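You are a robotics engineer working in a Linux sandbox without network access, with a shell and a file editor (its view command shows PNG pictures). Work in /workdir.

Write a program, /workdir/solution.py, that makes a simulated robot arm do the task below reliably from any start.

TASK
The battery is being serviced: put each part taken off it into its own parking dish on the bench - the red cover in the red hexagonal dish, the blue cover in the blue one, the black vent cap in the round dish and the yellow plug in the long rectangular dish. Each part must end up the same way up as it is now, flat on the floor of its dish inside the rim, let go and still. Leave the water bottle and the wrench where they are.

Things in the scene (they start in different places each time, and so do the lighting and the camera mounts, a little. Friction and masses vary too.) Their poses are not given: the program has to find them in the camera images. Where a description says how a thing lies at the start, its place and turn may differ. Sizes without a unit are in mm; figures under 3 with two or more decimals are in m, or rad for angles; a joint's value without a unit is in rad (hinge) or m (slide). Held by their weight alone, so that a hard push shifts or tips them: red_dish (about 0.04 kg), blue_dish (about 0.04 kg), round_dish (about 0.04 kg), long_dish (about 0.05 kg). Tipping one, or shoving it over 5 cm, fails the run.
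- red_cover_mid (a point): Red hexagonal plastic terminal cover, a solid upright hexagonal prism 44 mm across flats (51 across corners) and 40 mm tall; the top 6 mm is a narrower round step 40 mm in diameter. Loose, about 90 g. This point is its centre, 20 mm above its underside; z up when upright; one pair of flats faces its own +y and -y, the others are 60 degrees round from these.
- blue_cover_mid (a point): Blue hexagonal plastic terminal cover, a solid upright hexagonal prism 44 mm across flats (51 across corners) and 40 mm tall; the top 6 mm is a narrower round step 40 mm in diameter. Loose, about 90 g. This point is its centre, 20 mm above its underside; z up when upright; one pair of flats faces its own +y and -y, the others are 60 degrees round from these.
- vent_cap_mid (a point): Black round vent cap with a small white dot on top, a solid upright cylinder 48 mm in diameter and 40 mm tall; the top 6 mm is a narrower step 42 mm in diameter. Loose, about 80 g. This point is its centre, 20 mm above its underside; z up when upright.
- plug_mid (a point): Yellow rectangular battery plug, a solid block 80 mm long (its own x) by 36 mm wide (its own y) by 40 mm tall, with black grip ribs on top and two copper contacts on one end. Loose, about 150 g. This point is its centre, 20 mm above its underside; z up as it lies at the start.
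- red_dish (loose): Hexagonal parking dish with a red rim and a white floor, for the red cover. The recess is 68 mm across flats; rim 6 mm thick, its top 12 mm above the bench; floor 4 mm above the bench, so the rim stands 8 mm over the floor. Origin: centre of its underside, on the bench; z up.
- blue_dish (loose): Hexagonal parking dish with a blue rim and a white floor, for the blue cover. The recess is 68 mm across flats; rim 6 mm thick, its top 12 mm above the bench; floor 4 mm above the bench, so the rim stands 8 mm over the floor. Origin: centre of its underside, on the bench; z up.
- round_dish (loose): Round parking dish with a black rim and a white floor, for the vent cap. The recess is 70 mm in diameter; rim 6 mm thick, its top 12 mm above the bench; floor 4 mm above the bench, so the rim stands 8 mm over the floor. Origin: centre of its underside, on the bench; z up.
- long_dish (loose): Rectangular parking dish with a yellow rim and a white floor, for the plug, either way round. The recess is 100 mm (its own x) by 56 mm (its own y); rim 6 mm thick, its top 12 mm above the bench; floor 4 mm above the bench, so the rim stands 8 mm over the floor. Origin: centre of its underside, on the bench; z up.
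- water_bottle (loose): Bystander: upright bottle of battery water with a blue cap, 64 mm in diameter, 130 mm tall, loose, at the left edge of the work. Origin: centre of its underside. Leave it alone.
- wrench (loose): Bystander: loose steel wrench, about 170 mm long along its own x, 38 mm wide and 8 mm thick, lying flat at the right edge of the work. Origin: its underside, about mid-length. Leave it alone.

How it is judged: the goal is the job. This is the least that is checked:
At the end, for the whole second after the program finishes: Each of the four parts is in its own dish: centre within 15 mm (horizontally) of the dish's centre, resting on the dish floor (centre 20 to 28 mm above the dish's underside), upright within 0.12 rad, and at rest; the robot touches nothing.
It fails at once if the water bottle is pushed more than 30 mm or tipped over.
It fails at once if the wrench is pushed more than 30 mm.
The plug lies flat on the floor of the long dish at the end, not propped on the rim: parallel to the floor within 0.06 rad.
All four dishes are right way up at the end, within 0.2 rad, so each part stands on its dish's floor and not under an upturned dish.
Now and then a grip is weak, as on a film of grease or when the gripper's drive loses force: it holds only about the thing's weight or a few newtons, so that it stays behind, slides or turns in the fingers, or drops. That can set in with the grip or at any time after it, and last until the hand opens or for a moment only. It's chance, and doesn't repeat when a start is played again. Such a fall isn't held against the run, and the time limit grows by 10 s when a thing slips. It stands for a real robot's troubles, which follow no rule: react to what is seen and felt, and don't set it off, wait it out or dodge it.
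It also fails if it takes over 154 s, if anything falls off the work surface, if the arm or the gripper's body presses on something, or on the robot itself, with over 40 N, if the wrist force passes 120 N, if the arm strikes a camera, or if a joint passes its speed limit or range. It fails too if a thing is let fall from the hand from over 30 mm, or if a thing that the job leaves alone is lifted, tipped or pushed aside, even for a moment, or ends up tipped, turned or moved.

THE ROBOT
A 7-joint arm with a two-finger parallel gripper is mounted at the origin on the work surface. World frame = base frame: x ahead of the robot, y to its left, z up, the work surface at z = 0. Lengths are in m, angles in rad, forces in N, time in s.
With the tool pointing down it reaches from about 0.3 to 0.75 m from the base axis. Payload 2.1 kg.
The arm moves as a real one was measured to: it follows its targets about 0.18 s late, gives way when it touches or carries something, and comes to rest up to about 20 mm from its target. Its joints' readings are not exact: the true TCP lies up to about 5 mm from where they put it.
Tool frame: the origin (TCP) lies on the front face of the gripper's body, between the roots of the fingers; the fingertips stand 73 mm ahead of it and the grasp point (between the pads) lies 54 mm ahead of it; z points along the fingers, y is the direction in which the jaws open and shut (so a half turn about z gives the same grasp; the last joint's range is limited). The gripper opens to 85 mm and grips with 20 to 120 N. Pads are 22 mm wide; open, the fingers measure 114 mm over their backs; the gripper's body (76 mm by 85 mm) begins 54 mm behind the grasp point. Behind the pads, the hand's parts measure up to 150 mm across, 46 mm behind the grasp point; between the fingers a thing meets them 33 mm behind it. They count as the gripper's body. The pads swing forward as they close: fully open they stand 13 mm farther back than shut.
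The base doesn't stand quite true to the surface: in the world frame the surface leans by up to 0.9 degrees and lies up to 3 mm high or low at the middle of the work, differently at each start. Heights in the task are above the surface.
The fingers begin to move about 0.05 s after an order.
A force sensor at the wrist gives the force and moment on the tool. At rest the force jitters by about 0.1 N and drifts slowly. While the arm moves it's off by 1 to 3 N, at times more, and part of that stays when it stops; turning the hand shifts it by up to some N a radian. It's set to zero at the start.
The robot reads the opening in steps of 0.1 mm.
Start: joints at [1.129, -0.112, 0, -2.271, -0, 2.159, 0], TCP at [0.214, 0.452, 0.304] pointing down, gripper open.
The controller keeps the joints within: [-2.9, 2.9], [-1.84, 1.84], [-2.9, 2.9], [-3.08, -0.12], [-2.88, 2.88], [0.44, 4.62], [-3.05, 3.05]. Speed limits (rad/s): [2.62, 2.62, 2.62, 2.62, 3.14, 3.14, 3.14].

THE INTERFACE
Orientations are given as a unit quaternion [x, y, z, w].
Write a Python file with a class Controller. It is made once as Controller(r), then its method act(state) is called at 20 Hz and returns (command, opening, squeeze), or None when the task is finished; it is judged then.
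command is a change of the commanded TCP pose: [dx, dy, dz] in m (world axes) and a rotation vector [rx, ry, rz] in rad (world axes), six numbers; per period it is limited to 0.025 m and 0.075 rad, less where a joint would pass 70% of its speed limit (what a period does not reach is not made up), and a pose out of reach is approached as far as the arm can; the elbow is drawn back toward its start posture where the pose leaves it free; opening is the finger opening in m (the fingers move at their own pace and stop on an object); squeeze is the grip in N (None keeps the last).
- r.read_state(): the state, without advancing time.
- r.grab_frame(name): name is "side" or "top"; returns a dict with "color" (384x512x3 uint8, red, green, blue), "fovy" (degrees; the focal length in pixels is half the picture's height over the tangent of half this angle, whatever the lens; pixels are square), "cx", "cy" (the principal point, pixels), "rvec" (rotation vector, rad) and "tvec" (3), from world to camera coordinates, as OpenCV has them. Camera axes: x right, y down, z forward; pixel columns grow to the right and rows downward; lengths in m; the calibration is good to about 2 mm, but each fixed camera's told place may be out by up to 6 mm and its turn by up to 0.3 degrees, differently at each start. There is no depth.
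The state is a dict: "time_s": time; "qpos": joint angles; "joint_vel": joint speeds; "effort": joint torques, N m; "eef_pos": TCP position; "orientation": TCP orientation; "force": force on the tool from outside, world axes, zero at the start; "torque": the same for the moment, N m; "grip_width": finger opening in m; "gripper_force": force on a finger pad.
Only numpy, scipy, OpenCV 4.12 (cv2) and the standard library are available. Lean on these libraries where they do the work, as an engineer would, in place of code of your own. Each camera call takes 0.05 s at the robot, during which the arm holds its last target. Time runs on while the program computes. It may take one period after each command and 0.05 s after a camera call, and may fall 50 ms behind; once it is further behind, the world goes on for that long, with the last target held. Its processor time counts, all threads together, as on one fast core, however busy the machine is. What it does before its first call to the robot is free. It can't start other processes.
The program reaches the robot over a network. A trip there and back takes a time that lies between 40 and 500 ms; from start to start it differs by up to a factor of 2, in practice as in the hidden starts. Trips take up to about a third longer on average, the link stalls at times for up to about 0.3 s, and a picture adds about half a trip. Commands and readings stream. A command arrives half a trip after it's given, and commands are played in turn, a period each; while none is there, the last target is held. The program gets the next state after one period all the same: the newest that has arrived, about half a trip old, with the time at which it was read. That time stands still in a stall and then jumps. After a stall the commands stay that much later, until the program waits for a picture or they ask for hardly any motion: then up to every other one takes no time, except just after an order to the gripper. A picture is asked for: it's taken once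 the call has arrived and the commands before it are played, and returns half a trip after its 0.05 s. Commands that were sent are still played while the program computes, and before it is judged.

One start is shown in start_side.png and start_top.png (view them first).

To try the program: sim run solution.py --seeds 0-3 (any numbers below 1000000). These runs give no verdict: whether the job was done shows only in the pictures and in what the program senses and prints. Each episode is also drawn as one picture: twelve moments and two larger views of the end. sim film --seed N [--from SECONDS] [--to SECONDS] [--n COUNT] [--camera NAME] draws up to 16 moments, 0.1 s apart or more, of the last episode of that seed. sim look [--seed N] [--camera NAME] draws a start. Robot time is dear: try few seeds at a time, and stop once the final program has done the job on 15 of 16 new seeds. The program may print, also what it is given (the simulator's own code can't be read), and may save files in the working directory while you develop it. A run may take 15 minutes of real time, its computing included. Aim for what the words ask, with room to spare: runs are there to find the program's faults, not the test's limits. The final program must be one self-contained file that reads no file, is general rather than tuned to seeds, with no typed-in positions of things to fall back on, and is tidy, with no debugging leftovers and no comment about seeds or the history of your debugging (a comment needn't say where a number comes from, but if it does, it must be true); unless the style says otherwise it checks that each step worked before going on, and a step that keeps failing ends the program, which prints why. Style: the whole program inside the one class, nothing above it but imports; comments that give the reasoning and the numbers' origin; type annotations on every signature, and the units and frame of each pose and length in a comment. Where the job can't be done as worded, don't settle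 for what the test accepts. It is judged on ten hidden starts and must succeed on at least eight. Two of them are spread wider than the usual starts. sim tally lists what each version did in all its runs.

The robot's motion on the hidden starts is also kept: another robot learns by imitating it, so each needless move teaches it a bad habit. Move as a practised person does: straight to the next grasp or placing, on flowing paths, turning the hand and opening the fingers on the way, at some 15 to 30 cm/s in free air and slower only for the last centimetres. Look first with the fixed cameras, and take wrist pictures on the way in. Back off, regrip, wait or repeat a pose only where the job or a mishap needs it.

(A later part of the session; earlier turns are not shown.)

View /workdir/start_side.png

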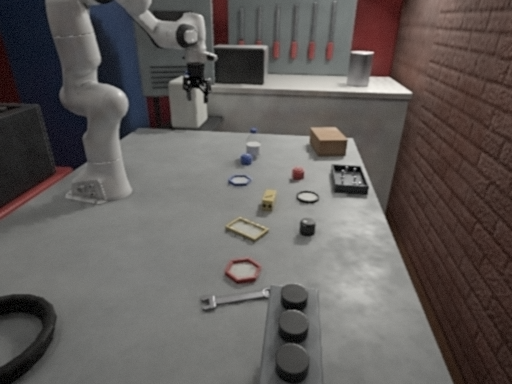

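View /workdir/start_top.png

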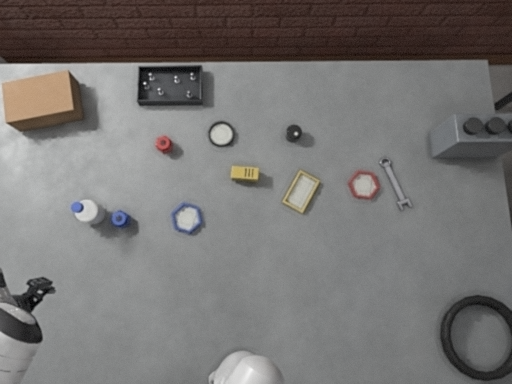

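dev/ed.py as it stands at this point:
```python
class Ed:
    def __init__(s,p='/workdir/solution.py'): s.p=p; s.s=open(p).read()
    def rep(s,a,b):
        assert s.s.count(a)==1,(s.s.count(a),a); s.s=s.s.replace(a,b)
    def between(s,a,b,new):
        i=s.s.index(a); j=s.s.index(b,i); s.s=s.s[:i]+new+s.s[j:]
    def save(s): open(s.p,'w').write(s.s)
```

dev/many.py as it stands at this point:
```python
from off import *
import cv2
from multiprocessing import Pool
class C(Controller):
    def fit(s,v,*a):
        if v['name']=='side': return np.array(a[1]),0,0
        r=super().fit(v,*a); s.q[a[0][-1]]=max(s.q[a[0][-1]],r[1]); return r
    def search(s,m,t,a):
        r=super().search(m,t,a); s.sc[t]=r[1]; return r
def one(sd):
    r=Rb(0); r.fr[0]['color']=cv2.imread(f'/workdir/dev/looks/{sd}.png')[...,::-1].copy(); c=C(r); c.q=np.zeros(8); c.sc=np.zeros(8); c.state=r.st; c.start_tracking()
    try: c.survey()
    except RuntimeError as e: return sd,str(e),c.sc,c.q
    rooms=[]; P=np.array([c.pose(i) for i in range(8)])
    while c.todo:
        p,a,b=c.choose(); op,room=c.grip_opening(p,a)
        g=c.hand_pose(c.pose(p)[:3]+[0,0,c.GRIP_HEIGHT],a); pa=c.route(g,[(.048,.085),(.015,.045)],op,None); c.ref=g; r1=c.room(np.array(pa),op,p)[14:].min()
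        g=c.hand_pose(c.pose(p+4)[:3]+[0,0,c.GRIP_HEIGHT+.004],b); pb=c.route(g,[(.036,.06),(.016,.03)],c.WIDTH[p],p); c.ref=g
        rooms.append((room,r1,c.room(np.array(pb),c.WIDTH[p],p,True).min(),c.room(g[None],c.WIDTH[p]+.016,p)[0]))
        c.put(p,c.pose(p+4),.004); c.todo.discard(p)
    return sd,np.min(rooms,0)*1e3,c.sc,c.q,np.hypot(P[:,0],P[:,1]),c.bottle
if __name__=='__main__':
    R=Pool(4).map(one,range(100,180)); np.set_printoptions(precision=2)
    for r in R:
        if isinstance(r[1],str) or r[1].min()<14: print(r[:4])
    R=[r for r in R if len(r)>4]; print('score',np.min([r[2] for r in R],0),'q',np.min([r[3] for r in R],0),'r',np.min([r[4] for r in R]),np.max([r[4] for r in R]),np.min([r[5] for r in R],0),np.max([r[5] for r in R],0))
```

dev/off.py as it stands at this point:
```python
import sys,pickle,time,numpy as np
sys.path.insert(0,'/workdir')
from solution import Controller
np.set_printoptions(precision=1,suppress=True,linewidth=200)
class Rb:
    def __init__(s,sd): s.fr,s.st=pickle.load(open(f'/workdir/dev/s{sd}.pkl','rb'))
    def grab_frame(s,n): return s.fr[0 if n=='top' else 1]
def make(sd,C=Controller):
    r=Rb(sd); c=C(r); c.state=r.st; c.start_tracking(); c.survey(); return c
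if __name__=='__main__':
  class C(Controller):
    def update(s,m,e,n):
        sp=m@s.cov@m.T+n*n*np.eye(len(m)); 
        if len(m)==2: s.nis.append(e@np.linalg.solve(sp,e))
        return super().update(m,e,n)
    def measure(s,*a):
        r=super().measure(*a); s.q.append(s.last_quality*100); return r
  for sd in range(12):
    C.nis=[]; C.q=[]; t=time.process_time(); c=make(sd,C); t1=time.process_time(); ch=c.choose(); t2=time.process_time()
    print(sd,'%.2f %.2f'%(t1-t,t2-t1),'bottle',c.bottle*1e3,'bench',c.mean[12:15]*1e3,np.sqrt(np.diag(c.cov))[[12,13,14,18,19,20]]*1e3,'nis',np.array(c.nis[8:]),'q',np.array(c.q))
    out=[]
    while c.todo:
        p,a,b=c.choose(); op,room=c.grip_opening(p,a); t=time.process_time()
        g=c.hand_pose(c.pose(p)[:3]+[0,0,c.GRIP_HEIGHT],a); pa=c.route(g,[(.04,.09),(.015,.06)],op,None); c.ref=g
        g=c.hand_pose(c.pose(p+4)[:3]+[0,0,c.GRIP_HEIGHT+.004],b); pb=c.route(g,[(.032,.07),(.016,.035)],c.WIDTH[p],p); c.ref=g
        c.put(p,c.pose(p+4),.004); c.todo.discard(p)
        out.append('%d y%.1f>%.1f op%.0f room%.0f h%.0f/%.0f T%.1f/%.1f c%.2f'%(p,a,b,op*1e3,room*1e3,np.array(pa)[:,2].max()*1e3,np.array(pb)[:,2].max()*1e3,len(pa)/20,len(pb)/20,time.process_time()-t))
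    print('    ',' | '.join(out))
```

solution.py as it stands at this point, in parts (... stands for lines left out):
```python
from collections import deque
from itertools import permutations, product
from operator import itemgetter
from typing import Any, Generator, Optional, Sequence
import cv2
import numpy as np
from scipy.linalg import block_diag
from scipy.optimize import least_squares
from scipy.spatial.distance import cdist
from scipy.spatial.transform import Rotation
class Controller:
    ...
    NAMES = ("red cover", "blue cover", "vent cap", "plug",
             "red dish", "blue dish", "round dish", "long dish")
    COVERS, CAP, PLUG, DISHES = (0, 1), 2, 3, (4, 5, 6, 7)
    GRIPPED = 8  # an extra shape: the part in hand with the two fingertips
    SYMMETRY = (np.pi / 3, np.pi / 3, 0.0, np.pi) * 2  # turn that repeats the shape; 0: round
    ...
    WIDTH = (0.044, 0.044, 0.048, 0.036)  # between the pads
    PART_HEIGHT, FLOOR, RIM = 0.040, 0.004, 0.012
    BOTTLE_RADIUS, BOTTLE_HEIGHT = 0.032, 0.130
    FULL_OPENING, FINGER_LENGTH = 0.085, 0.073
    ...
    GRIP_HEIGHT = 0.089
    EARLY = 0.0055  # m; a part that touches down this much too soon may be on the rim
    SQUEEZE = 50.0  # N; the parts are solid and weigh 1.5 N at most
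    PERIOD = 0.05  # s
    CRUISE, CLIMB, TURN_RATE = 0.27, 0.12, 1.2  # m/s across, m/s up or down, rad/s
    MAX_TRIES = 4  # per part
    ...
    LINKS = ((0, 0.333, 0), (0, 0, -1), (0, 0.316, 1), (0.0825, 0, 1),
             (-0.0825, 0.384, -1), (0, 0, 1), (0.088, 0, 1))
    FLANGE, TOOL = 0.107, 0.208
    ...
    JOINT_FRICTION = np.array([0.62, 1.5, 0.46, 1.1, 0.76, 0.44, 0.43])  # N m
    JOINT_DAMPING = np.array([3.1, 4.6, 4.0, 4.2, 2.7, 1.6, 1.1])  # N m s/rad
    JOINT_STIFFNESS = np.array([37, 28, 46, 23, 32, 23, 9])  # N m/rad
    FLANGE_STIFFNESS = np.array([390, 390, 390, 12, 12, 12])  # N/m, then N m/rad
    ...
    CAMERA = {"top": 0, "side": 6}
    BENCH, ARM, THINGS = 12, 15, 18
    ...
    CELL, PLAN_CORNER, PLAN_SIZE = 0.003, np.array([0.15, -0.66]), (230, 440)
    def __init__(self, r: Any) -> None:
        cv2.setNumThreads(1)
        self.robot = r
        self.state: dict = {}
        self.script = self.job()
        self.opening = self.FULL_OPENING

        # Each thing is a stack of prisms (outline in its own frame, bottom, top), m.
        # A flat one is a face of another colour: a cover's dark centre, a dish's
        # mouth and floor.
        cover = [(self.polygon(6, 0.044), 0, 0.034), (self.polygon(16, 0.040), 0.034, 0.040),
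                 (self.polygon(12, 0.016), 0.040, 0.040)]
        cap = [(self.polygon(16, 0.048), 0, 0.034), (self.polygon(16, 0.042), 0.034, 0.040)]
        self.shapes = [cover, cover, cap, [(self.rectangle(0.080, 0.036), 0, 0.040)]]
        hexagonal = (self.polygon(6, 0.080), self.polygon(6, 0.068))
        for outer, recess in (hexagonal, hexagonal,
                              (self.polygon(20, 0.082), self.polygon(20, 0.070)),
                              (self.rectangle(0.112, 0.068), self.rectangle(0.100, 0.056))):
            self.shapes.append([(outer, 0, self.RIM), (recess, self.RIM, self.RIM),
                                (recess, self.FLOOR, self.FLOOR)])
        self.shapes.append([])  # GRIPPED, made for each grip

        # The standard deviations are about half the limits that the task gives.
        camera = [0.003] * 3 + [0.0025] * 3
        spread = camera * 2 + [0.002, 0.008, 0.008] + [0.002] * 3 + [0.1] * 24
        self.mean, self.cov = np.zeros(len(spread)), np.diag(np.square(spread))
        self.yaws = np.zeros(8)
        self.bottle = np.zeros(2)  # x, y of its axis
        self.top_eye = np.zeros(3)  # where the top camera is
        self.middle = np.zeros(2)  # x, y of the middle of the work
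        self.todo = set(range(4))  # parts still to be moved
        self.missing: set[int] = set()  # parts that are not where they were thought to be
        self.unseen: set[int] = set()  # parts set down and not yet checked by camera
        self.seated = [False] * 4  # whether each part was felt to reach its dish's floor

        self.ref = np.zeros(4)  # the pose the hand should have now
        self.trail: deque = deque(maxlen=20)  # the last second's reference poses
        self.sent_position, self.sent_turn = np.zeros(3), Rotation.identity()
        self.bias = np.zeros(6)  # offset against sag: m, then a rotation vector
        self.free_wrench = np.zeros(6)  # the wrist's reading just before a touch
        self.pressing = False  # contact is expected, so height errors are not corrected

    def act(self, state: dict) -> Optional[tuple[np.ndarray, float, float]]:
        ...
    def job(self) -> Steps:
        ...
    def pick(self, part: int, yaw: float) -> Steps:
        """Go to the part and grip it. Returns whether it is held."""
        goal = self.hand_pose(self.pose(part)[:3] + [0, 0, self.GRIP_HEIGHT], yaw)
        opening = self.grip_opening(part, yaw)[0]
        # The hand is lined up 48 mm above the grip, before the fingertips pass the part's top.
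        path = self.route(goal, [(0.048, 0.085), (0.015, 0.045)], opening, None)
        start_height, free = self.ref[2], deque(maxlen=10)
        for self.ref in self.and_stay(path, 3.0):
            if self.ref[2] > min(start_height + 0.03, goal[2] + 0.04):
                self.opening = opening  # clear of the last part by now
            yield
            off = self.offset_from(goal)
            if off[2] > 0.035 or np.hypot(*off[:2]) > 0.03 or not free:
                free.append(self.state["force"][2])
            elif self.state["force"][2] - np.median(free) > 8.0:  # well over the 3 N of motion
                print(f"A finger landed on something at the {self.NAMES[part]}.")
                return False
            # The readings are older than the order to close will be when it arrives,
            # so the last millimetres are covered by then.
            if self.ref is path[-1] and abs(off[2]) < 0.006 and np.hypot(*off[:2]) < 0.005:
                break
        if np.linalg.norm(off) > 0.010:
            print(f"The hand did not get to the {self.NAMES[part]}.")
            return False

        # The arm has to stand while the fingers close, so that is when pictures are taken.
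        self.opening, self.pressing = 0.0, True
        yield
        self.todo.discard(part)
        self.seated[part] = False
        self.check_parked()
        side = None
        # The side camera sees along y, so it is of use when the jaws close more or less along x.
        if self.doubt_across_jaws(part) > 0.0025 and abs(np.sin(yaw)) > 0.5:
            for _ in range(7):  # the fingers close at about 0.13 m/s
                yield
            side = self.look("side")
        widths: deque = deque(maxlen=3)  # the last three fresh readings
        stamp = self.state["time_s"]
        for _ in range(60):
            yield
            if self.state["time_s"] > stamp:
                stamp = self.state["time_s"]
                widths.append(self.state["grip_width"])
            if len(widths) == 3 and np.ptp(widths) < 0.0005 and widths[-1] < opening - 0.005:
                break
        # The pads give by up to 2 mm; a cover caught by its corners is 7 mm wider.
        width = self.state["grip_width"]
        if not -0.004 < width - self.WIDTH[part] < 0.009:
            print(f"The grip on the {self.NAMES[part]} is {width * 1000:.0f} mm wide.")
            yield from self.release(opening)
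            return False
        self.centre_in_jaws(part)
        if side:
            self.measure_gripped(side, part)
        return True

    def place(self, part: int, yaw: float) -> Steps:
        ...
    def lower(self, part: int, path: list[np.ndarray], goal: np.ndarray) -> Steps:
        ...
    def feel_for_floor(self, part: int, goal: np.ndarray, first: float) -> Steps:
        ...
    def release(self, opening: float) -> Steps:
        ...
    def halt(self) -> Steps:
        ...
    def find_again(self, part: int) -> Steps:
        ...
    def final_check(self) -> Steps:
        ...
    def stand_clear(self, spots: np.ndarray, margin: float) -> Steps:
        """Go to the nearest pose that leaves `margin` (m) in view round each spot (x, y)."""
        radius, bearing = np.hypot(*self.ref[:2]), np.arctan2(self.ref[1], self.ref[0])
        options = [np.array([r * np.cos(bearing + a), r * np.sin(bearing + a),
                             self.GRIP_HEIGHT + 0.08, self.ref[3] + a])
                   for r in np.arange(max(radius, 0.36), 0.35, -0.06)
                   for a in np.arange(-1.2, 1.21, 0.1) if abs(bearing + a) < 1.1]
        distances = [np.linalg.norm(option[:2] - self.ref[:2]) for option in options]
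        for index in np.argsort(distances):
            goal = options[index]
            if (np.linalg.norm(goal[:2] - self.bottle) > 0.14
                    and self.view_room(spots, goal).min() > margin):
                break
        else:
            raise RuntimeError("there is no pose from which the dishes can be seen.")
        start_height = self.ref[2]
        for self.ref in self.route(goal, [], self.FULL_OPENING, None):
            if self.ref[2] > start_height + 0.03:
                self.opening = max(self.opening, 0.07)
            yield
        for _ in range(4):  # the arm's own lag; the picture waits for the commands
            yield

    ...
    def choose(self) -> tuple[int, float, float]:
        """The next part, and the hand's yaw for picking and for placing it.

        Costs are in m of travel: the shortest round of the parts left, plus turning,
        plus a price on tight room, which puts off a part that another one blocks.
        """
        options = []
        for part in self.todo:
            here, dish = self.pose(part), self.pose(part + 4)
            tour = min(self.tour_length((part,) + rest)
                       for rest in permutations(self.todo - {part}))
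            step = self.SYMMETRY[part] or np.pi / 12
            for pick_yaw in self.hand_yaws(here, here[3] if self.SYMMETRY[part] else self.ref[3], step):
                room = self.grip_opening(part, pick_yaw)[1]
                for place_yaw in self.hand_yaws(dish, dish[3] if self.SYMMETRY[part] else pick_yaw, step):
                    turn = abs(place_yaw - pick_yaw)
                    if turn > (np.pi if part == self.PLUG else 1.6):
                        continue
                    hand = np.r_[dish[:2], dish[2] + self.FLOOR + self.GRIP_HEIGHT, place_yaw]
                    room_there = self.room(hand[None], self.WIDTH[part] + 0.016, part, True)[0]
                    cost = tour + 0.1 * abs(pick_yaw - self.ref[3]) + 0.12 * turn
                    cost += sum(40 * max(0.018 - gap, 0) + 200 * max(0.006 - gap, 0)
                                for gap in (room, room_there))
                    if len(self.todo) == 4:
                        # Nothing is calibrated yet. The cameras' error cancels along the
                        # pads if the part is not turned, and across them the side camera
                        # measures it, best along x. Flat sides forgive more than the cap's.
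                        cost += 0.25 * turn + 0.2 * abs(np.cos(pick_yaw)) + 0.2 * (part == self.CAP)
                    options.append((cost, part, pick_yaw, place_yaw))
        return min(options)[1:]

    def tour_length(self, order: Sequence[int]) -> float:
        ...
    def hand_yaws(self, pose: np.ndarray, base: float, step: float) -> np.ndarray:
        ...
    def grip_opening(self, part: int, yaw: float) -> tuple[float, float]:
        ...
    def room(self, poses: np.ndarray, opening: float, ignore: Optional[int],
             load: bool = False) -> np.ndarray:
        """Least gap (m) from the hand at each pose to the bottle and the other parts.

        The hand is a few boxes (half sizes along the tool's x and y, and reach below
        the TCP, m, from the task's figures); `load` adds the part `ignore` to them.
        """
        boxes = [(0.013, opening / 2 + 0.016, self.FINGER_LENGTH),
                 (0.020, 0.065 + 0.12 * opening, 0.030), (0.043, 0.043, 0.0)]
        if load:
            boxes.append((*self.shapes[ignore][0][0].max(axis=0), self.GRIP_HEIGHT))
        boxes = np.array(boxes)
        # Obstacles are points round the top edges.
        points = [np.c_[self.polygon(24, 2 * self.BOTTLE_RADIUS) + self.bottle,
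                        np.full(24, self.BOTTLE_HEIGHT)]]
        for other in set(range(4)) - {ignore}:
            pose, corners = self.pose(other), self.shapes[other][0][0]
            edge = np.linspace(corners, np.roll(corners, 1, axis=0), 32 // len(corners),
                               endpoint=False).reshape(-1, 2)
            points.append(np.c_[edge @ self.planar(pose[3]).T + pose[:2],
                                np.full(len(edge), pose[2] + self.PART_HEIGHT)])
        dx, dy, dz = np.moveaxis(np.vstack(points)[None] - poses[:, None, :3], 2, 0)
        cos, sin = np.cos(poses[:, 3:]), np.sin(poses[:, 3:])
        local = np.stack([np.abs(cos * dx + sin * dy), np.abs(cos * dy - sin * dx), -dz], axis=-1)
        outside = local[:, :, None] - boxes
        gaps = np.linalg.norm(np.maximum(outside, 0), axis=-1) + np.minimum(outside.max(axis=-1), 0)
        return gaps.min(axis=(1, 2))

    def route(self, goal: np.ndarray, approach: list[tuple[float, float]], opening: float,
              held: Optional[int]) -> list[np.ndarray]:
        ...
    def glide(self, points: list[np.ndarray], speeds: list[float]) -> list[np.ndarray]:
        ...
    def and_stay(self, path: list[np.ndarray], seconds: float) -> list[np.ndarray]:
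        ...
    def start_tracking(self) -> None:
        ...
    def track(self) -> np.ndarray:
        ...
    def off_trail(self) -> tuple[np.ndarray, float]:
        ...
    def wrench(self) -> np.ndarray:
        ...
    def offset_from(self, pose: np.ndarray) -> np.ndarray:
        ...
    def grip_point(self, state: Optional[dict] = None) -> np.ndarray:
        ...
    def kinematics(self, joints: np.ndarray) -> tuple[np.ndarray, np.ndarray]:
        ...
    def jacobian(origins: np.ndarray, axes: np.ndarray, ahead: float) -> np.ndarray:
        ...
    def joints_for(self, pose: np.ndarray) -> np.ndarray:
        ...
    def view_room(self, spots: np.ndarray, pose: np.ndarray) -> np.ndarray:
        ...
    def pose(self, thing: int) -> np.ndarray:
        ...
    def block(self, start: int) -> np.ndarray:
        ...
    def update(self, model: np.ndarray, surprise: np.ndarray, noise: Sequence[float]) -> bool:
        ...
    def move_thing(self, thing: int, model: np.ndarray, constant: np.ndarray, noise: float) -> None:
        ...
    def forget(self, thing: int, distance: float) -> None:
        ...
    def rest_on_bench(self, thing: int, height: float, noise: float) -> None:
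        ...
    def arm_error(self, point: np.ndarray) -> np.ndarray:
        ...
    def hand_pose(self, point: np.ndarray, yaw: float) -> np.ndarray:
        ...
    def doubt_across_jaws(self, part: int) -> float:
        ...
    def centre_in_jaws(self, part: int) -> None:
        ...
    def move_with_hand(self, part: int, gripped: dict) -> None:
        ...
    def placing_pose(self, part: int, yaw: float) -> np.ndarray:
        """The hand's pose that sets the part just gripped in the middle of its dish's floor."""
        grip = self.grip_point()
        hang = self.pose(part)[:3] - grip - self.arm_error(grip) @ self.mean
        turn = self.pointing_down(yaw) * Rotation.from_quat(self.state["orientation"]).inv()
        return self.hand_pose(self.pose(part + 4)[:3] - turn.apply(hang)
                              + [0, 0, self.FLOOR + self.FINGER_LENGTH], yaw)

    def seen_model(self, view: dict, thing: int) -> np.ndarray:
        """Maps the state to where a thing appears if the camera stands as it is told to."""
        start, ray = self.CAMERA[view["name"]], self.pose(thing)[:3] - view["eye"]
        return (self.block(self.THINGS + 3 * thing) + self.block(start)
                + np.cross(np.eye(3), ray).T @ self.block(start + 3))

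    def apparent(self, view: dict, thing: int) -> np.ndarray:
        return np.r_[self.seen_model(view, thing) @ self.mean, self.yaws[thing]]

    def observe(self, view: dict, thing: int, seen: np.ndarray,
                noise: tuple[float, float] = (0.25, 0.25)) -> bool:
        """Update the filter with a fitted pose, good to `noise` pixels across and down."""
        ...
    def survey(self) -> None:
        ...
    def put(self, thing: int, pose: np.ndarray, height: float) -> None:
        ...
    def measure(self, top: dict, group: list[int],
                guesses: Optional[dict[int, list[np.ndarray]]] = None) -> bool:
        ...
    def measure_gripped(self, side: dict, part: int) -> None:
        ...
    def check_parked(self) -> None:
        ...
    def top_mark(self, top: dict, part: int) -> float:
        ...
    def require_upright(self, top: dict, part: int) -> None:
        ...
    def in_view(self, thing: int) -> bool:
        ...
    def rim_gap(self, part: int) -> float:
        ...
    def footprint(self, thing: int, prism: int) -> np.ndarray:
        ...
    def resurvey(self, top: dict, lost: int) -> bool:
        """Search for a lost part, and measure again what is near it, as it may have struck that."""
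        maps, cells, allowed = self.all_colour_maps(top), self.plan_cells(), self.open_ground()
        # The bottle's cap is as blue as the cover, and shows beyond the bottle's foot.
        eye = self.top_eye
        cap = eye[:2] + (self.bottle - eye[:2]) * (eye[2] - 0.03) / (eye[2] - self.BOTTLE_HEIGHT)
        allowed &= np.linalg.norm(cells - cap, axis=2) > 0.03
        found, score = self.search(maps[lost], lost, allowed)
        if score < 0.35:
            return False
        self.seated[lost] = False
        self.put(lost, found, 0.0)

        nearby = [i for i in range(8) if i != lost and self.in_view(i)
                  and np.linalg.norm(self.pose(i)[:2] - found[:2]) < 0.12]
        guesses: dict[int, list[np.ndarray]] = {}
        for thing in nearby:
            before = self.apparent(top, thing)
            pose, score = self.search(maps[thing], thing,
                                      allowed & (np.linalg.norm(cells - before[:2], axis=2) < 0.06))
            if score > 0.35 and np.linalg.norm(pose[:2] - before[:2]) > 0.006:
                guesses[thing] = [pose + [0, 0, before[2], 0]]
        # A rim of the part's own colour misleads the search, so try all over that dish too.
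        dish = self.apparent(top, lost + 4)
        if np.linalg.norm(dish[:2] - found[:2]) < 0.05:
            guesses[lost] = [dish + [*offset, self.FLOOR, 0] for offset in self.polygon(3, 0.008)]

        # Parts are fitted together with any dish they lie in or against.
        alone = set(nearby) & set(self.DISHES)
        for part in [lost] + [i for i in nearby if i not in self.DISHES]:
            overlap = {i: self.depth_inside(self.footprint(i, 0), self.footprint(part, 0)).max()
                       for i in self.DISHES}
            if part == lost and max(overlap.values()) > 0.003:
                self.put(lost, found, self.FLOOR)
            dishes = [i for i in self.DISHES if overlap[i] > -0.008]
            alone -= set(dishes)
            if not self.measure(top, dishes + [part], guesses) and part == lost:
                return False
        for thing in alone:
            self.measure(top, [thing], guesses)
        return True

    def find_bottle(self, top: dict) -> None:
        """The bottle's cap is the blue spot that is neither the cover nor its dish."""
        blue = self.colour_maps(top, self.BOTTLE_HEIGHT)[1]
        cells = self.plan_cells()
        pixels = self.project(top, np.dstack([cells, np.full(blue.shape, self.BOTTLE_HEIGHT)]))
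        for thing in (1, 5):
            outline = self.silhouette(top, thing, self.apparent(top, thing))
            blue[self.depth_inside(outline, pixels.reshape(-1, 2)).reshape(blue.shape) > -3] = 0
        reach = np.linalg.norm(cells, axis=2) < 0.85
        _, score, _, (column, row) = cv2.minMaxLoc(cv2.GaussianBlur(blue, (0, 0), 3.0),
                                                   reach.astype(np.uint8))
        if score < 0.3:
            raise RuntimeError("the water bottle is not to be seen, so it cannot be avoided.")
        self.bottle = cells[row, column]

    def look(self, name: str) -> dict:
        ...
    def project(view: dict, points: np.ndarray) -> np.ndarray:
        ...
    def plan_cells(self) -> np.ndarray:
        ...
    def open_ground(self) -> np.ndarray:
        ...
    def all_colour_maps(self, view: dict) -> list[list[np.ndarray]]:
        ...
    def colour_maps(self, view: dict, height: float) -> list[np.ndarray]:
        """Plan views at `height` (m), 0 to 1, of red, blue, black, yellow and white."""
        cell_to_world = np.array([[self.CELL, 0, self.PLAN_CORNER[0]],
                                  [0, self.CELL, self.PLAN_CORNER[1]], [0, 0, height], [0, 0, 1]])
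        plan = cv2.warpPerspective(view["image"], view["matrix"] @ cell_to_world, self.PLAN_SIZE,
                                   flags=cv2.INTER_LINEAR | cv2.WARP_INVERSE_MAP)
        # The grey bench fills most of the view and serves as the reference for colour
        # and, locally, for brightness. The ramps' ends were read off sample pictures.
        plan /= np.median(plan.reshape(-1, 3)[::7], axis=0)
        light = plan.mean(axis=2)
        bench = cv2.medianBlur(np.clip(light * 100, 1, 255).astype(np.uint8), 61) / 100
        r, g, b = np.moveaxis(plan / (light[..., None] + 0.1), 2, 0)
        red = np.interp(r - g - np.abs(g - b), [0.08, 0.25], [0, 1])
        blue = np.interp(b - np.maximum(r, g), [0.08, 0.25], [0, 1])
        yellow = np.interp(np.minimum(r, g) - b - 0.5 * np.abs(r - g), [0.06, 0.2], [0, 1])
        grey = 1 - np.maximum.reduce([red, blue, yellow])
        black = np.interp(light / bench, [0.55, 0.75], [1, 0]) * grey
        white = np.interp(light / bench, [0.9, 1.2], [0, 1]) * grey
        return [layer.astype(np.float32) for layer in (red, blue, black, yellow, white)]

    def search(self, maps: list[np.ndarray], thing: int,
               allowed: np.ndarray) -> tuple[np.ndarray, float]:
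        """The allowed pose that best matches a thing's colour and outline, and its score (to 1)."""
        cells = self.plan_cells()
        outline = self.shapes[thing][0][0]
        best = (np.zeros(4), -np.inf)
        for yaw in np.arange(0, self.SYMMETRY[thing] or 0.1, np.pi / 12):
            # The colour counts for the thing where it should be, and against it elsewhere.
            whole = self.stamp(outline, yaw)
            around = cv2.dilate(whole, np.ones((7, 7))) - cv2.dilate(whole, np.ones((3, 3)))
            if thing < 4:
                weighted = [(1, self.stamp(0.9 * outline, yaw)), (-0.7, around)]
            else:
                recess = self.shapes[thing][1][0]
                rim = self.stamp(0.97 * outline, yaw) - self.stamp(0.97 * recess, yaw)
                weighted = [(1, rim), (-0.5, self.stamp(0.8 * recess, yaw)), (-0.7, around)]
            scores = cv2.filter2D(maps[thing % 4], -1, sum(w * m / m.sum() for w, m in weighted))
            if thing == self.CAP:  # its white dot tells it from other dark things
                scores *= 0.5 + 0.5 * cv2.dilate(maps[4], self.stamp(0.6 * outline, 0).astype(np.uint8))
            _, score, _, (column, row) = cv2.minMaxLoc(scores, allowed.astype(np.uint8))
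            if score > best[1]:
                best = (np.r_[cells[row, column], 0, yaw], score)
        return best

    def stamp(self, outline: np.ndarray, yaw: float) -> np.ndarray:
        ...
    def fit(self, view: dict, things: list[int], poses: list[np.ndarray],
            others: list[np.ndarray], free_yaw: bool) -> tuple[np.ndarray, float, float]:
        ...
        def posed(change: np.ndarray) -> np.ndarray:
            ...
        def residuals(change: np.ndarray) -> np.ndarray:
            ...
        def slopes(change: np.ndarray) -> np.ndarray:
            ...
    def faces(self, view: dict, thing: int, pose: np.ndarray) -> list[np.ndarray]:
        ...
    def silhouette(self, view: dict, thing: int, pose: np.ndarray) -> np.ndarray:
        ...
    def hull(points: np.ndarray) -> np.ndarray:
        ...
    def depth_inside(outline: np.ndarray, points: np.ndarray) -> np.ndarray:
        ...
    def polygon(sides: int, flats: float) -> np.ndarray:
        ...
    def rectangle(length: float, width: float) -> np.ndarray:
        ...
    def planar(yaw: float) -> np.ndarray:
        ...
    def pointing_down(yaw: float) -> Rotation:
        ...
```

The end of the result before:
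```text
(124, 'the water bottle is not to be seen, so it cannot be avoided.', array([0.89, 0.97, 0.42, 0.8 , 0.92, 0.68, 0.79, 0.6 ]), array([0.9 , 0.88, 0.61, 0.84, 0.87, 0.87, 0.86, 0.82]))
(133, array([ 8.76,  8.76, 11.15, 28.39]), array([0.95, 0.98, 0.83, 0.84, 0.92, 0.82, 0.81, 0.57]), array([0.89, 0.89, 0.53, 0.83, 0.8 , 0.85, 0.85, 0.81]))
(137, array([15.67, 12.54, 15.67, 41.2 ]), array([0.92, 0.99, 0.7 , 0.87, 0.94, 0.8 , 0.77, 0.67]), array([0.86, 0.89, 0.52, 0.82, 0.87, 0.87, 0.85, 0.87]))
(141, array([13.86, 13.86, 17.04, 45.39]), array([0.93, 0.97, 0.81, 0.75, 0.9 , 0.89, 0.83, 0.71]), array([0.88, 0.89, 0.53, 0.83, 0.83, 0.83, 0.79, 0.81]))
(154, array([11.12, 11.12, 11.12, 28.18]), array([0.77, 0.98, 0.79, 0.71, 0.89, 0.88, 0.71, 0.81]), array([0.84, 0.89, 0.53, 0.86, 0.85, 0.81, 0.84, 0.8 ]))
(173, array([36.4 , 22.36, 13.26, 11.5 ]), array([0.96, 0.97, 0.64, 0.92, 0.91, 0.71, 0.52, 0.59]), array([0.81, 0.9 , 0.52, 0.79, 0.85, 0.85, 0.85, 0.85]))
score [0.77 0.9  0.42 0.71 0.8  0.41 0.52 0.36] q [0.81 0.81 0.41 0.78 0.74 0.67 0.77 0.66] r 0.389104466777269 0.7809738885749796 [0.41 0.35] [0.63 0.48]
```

```bash
cd /workdir/dev; cat > m3.py <<'E'
from many import *
R=Pool(4).map(one,range(100,180)); np.set_printoptions(precision=2)
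low=sorted(R,key=lambda r:r[2].min())[:6]; lq=sorted(R,key=lambda r:(r[3]-[.88,.88,.56,.82,.83,.83,.83,.82]).min())[:3]
for r in low+lq: print(r[0],r[2],r[3])
sd=[r[0] for r in low+lq]+[133,154,173]
im=[cv2.putText(cv2.resize(cv2.imread(f'looks/{s}.png')[60:300,20:450],None,fx=1.5,fy=1.5),str(s),(5,20),0,.7,(0,255,255),2) for s in sd]
cv2.imwrite('m.png',np.vstack([np.hstack(im[i:i+3]) for i in range(0,12,3)]))
E
OMP_NUM_THREADS=1 python3 m3.py
```

View /workdir/dev/m.png

```text
126 [0.96 0.97 0.78 0.92 0.88 0.71 0.83 0.36] [0.91 0.9  0.54 0.82 0.87 0.84 0.86 0.81]
177 [0.99 0.93 0.7  0.86 0.8  0.41 0.91 0.74] [0.89 0.83 0.52 0.84 0.8  0.83 0.81 0.81]
165 [0.99 0.97 0.68 0.94 0.93 0.76 0.71 0.41] [0.89 0.9  0.5  0.82 0.87 0.86 0.84 0.85]
153 [0.93 0.98 0.42 0.81 0.94 0.66 0.8  0.72] [0.9  0.88 0.67 0.82 0.87 0.85 0.84 0.81]
116 [0.95 0.92 0.52 0.87 0.92 0.84 0.75 0.42] [0.9  0.88 0.52 0.79 0.85 0.86 0.86 0.83]
124 [0.89 0.97 0.42 0.8  0.92 0.68 0.79 0.6 ] [0.9  0.88 0.61 0.84 0.87 0.87 0.86 0.82]
143 [0.94 0.99 0.74 0.79 0.9  0.82 0.66 0.48] [0.92 0.89 0.53 0.82 0.86 0.88 0.85 0.66]
150 [0.91 0.99 0.79 0.8  0.96 0.84 0.87 0.83] [0.9  0.9  0.55 0.83 0.84 0.67 0.81 0.83]
114 [0.97 0.95 0.76 0.77 0.91 0.86 0.84 0.77] [0.9  0.89 0.41 0.81 0.84 0.8  0.77 0.82]
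```

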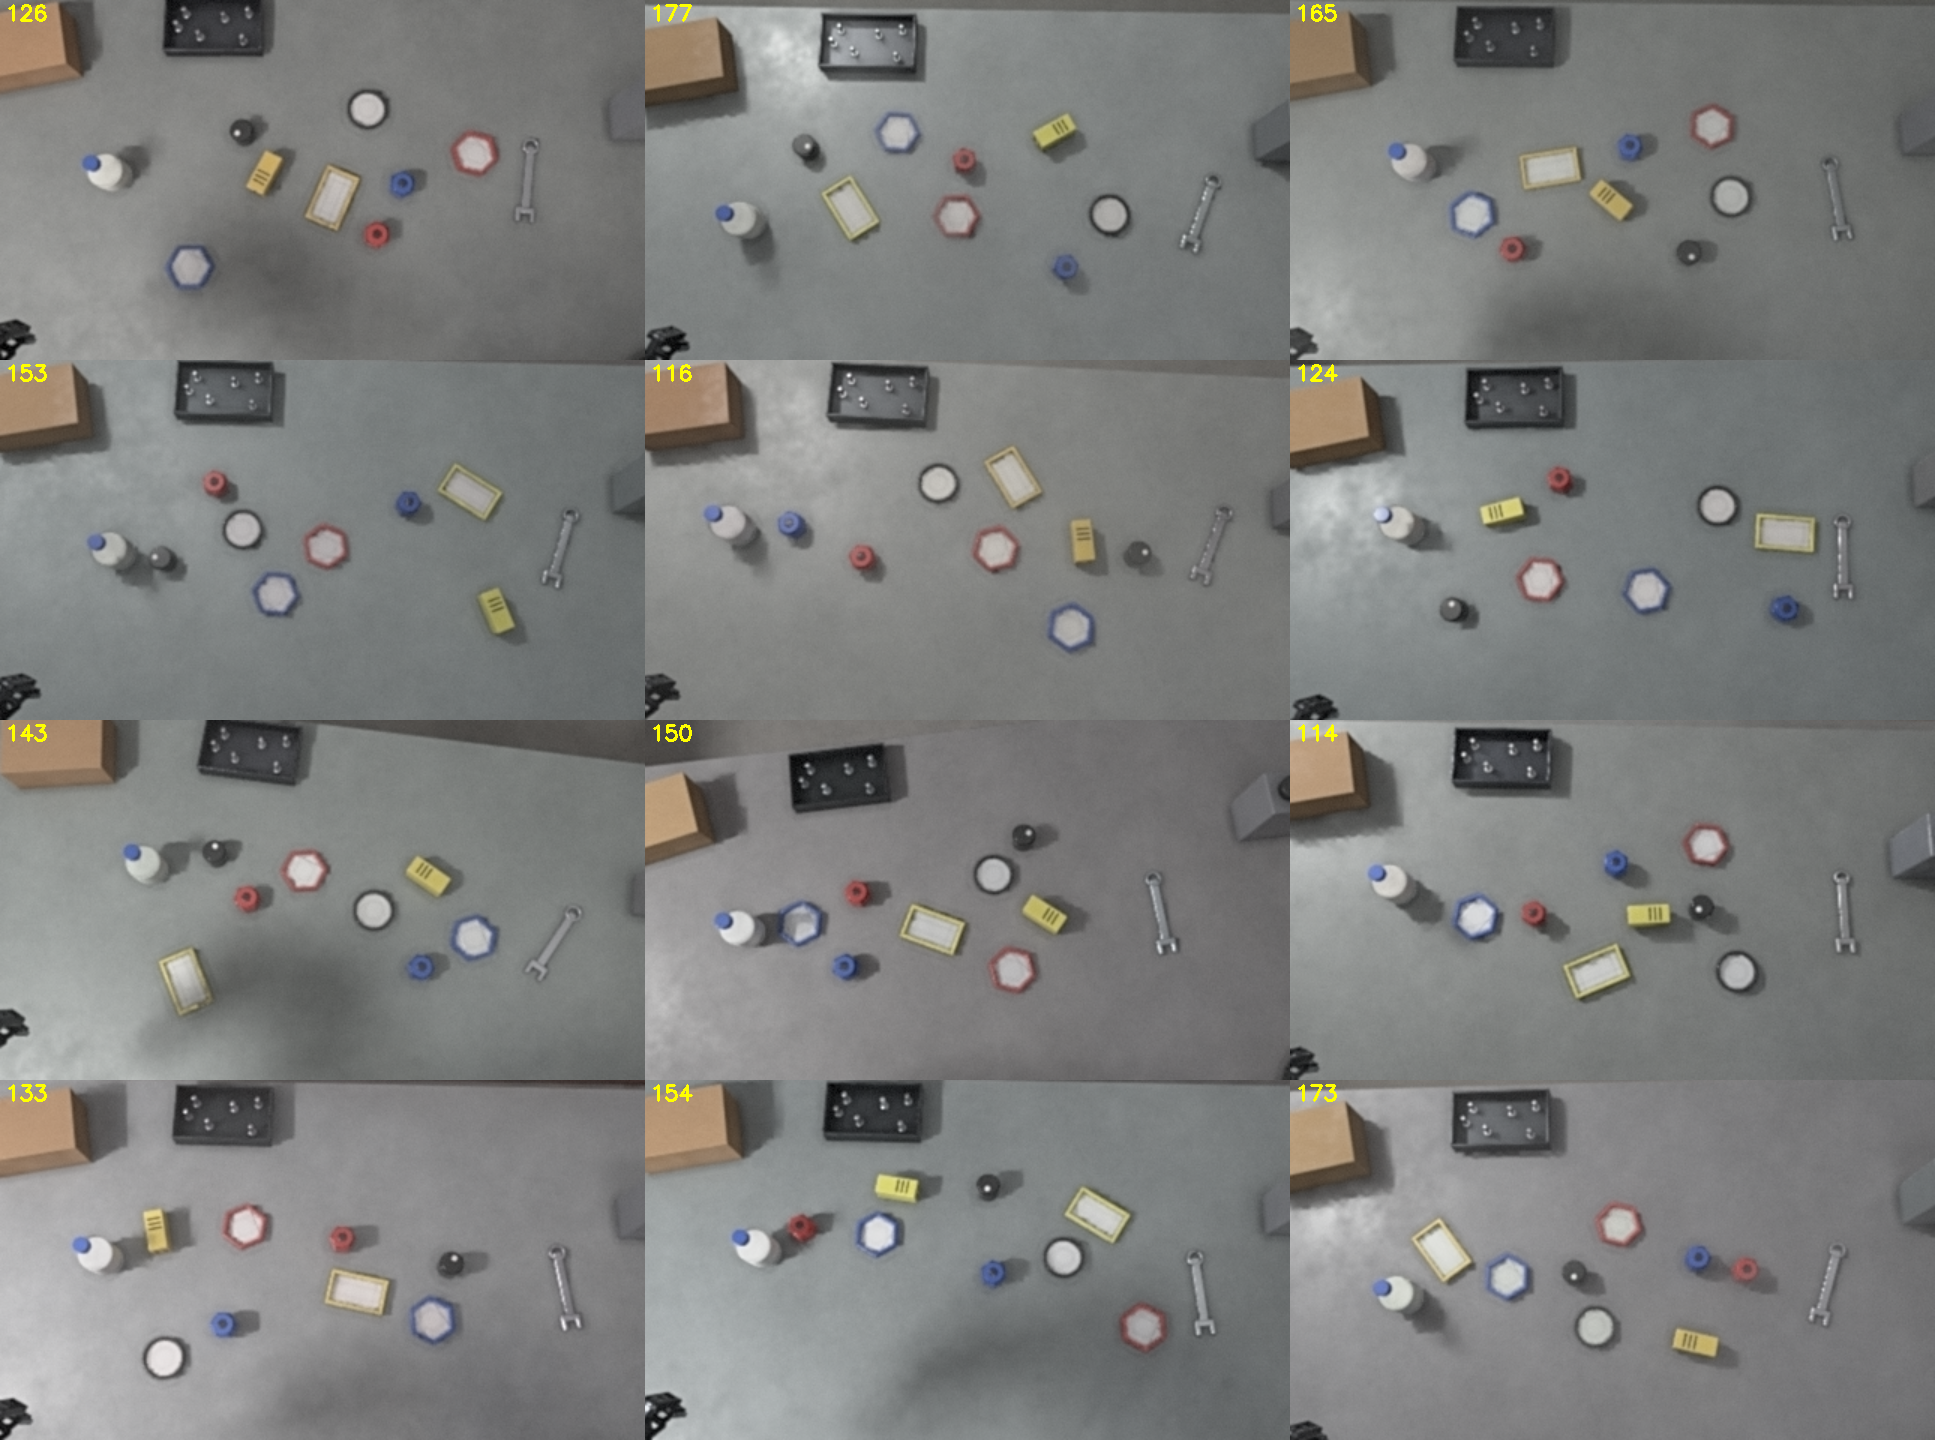

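```bash
cd /workdir/dev; python3 - <<'E'
from ed import Ed
e=Ed()
e.between("        # The grey bench fills most","        return [layer.astype",'''        # The grey bench fills most of the view and serves as the reference for brightness,
        # and half way for colour, as it has a tint of its own. Glare adds white to a
        # colour, so bright cells are not scaled down. The ramps were set on sample pictures.
        typical = np.median(plan.reshape(-1, 3)[::7], axis=0)
        plan /= (typical + typical.mean()) / 2
        light = plan.mean(axis=2)
        bench = cv2.medianBlur(np.clip(light * 100, 1, 255).astype(np.uint8), 61) / 100
        r, g, b = np.moveaxis(plan / (np.minimum(light, 1)[..., None] + 0.1), 2, 0)
        red = np.interp(r - g - np.abs(g - b), [0.08, 0.22], [0, 1])
        blue = np.interp(b - np.maximum(r, g), [0.07, 0.2], [0, 1])
        yellow = np.interp(np.minimum(r, g) - b - 0.25 * np.abs(r - g), [0.09, 0.22], [0, 1])
        grey = 1 - np.maximum.reduce([red, blue, yellow])
        black = np.interp(light / bench, [0.6, 0.85], [1, 0]) * grey
        spots = cv2.morphologyEx(light, cv2.MORPH_TOPHAT, np.ones((7, 7), np.uint8))
        white = np.interp(spots, [0.3, 0.7], [0, 1]) * grey
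''')
e.rep("yellow and white.","yellow and small white spots.")
e.rep("scores *= 0.5 + 0.5 * cv2.dilate(maps[4], self.stamp(0.6 * outline, 0)","scores *= 0.3 + 0.7 * cv2.dilate(maps[4], self.stamp(0.55 * outline, 0)")
e.rep("        self.bottle = np.zeros(2)  # x, y of its axis\n","        self.bottle_cap = np.zeros(3)  # where the top camera shows it\n")
e.rep("np.linalg.norm(goal[:2] - self.bottle)","np.linalg.norm(goal[:2] - self.bottle())")
e.rep("2 * self.BOTTLE_RADIUS) + self.bottle,","2 * self.BOTTLE_RADIUS) + self.bottle(),")
e.rep("cap = eye[:2] + (self.bottle - eye[:2]) * (eye[2] - 0.03) / (eye[2] - self.BOTTLE_HEIGHT)","cap = (eye + (self.bottle_cap - eye) * (eye[2] - 0.03) / (eye[2] - self.bottle_cap[2]))[:2]")
e.between("    def seen_model(","    def apparent(",'''    def camera_error(self, name: str, ray: np.ndarray) -> np.ndarray:
        """Maps the state to the shift (m) that a camera's errors give a point `ray` from it."""
        start = self.CAMERA[name]
        return self.block(start) + np.cross(np.eye(3), ray).T @ self.block(start + 3)

    def seen_model(self, view: dict, thing: int) -> np.ndarray:
        """Maps the state to where a thing appears if the camera stands as it is told to."""
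        return (self.block(self.THINGS + 3 * thing)
                + self.camera_error(view["name"], self.pose(thing)[:3] - view["eye"]))

    def bottle(self) -> np.ndarray:
        """The x, y of the bottle's axis."""
        ray = self.bottle_cap - self.top_eye
        error = self.camera_error("top", ray) @ self.mean
        return (self.bottle_cap - error + ray * error[2] / ray[2])[:2]

''')
e.between("        blue = self.colour_maps(top, self.BOTTLE_HEIGHT)[1]","    def look(",'''        height = self.BOTTLE_HEIGHT - 0.003  # some of the cap's side shows as well
        blue, cells = self.colour_maps(top, height)[1], self.plan_cells()
        pixels = self.project(top, np.dstack([cells, np.full(blue.shape, height)])).reshape(-1, 2)
        for thing in (1, 5):
            outline = self.silhouette(top, thing, self.apparent(top, thing))
            blue[self.depth_inside(outline, pixels).reshape(blue.shape) > -3] = 0
        near = (cells[..., 0] > 0.25) & (np.linalg.norm(cells, axis=2) < 0.85)
        _, score, _, (column, row) = cv2.minMaxLoc(cv2.GaussianBlur(blue, (0, 0), 3.0),
                                                   near.astype(np.uint8))
        if score < 0.15:
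            raise RuntimeError("the water bottle is not to be seen, so it cannot be avoided.")
        cap = np.linalg.norm(cells - cells[row, column], axis=2) < 0.022
        self.bottle_cap = np.r_[np.average(cells[cap], axis=0, weights=blue[cap]), height]

''')
e.rep("        self.missing: set[int]","        self.blocked: list[tuple[int, float]] = []  # (part, yaw) where a finger met something\n        self.missing: set[int]")
e.rep("""at the {self.NAMES[part]}.")
                return False""","""at the {self.NAMES[part]}.")
                self.blocked.append((part, yaw))
                return False""")
e.rep("                    if len(self.todo) == 4:","                    cost += sum(0.3 * np.cos(pick_yaw - yaw) ** 2 for i, yaw in self.blocked if i == part)\n                    if len(self.todo) == 4:")
e.save()
m=Ed('many.py'); m.rep("s.sc[t]=r[1]; return r","s.sc[t]=r[1]; s.s2[t]=super().search(m,t,a&(np.linalg.norm(s.plan_cells()-r[0][:2],axis=2)>.06))[1]; return r"); m.rep("c.sc=np.zeros(8);","c.sc=np.zeros(8); c.s2=np.zeros(8);")
m.rep("c.bottle\n","c.bottle(),c.s2,np.linalg.norm(P[:,:2]-c.bottle(),axis=1)\n"); m.s+="    print('margin',np.min([r[2]-r[6] for r in R],0),[R[i][0] for i in np.argmin([r[2]-r[6] for r in R],0)],'to bottle',np.min([r[7] for r in R],0)*1e3)\n"; m.save()
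o=Ed('off.py'); o.s=o.s.replace("c.bottle*","c.bottle()*").replace("s.q.append(s.last_quality*100); ",""); o.save()
E
cd ..; for s in $(seq 180 259); do f=$(sim look --seed $s --camera top | awk '{print $2}'); mv $f dev/looks/$s.png; done; cd dev; sed -i 's/range(100,180)/range(100,260)/' many.py m3.py; sed -i "s/        if score < 0.15:/        if score < 0.15:/" ../solution.py; OMP_NUM_THREADS=1 python3 many.py
```

```text
(133, array([11.1 , 11.1 , 14.22, 28.25]), array([0.93, 0.96, 0.8 , 0.88, 0.9 , 0.89, 0.85, 0.72]), array([0.89, 0.89, 0.55, 0.83, 0.8 , 0.85, 0.85, 0.8 ]))
(153, array([-17.18, -17.18, -17.18,  53.45]), array([0.93, 0.98, 0.33, 0.84, 0.94, 0.89, 0.9 , 0.82]), array([0.9 , 0.88, 0.36, 0.82, 0.87, 0.85, 0.84, 0.81]))
(154, array([13.65, 13.65, 13.65, 28.17]), array([0.77, 0.97, 0.75, 0.73, 0.9 , 0.9 , 0.83, 0.91]), array([0.84, 0.89, 0.55, 0.84, 0.85, 0.8 , 0.84, 0.8 ]))
(173, array([36.2 , 22.37, 12.29, 10.46]), array([0.95, 0.95, 0.72, 0.96, 0.92, 0.88, 0.74, 0.77]), array([0.81, 0.9 , 0.55, 0.79, 0.85, 0.86, 0.85, 0.85]))
(181, array([39.78, 16.73, -1.05, -2.29]), array([0.78, 0.94, 0.75, 0.84, 0.8 , 0.93, 0.81, 0.79]), array([0.9 , 0.88, 0.49, 0.8 , 0.83, 0.83, 0.81, 0.79]))
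(182, array([ 5.61,  5.61,  5.61, 78.7 ]), array([0.94, 0.86, 0.73, 0.96, 0.97, 0.94, 0.88, 0.79]), array([0.9 , 0.9 , 0.55, 0.82, 0.87, 0.84, 0.84, 0.84]))
(187, array([25.71, 22.34, 14.54, 12.91]), array([0.94, 0.93, 0.87, 0.8 , 0.89, 0.91, 0.92, 0.88]), array([0.92, 0.87, 0.53, 0.83, 0.85, 0.86, 0.84, 0.84]))
(229, array([ 8.44,  8.44,  8.42, 88.45]), array([0.98, 0.95, 0.54, 0.94, 0.94, 0.89, 0.91, 0.56]), array([0.88, 0.87, 0.51, 0.84, 0.82, 0.81, 0.79, 0.79]))
score [0.77 0.82 0.33 0.73 0.8  0.45 0.71 0.37] q [0.81 0.8  0.36 0.78 0.74 0.67 0.74 0.66] r 0.3889838159945618 0.741473428427504 [0.41 0.35] [0.64 0.49]
margin [0.3  0.02 0.04 0.17 0.63 0.34 0.52 0.18] [181, 247, 163, 154, 177, 257, 174, 231] to bottle [ 91.35  88.43  58.12 115.18 108.9  102.59 106.26 101.71]
```

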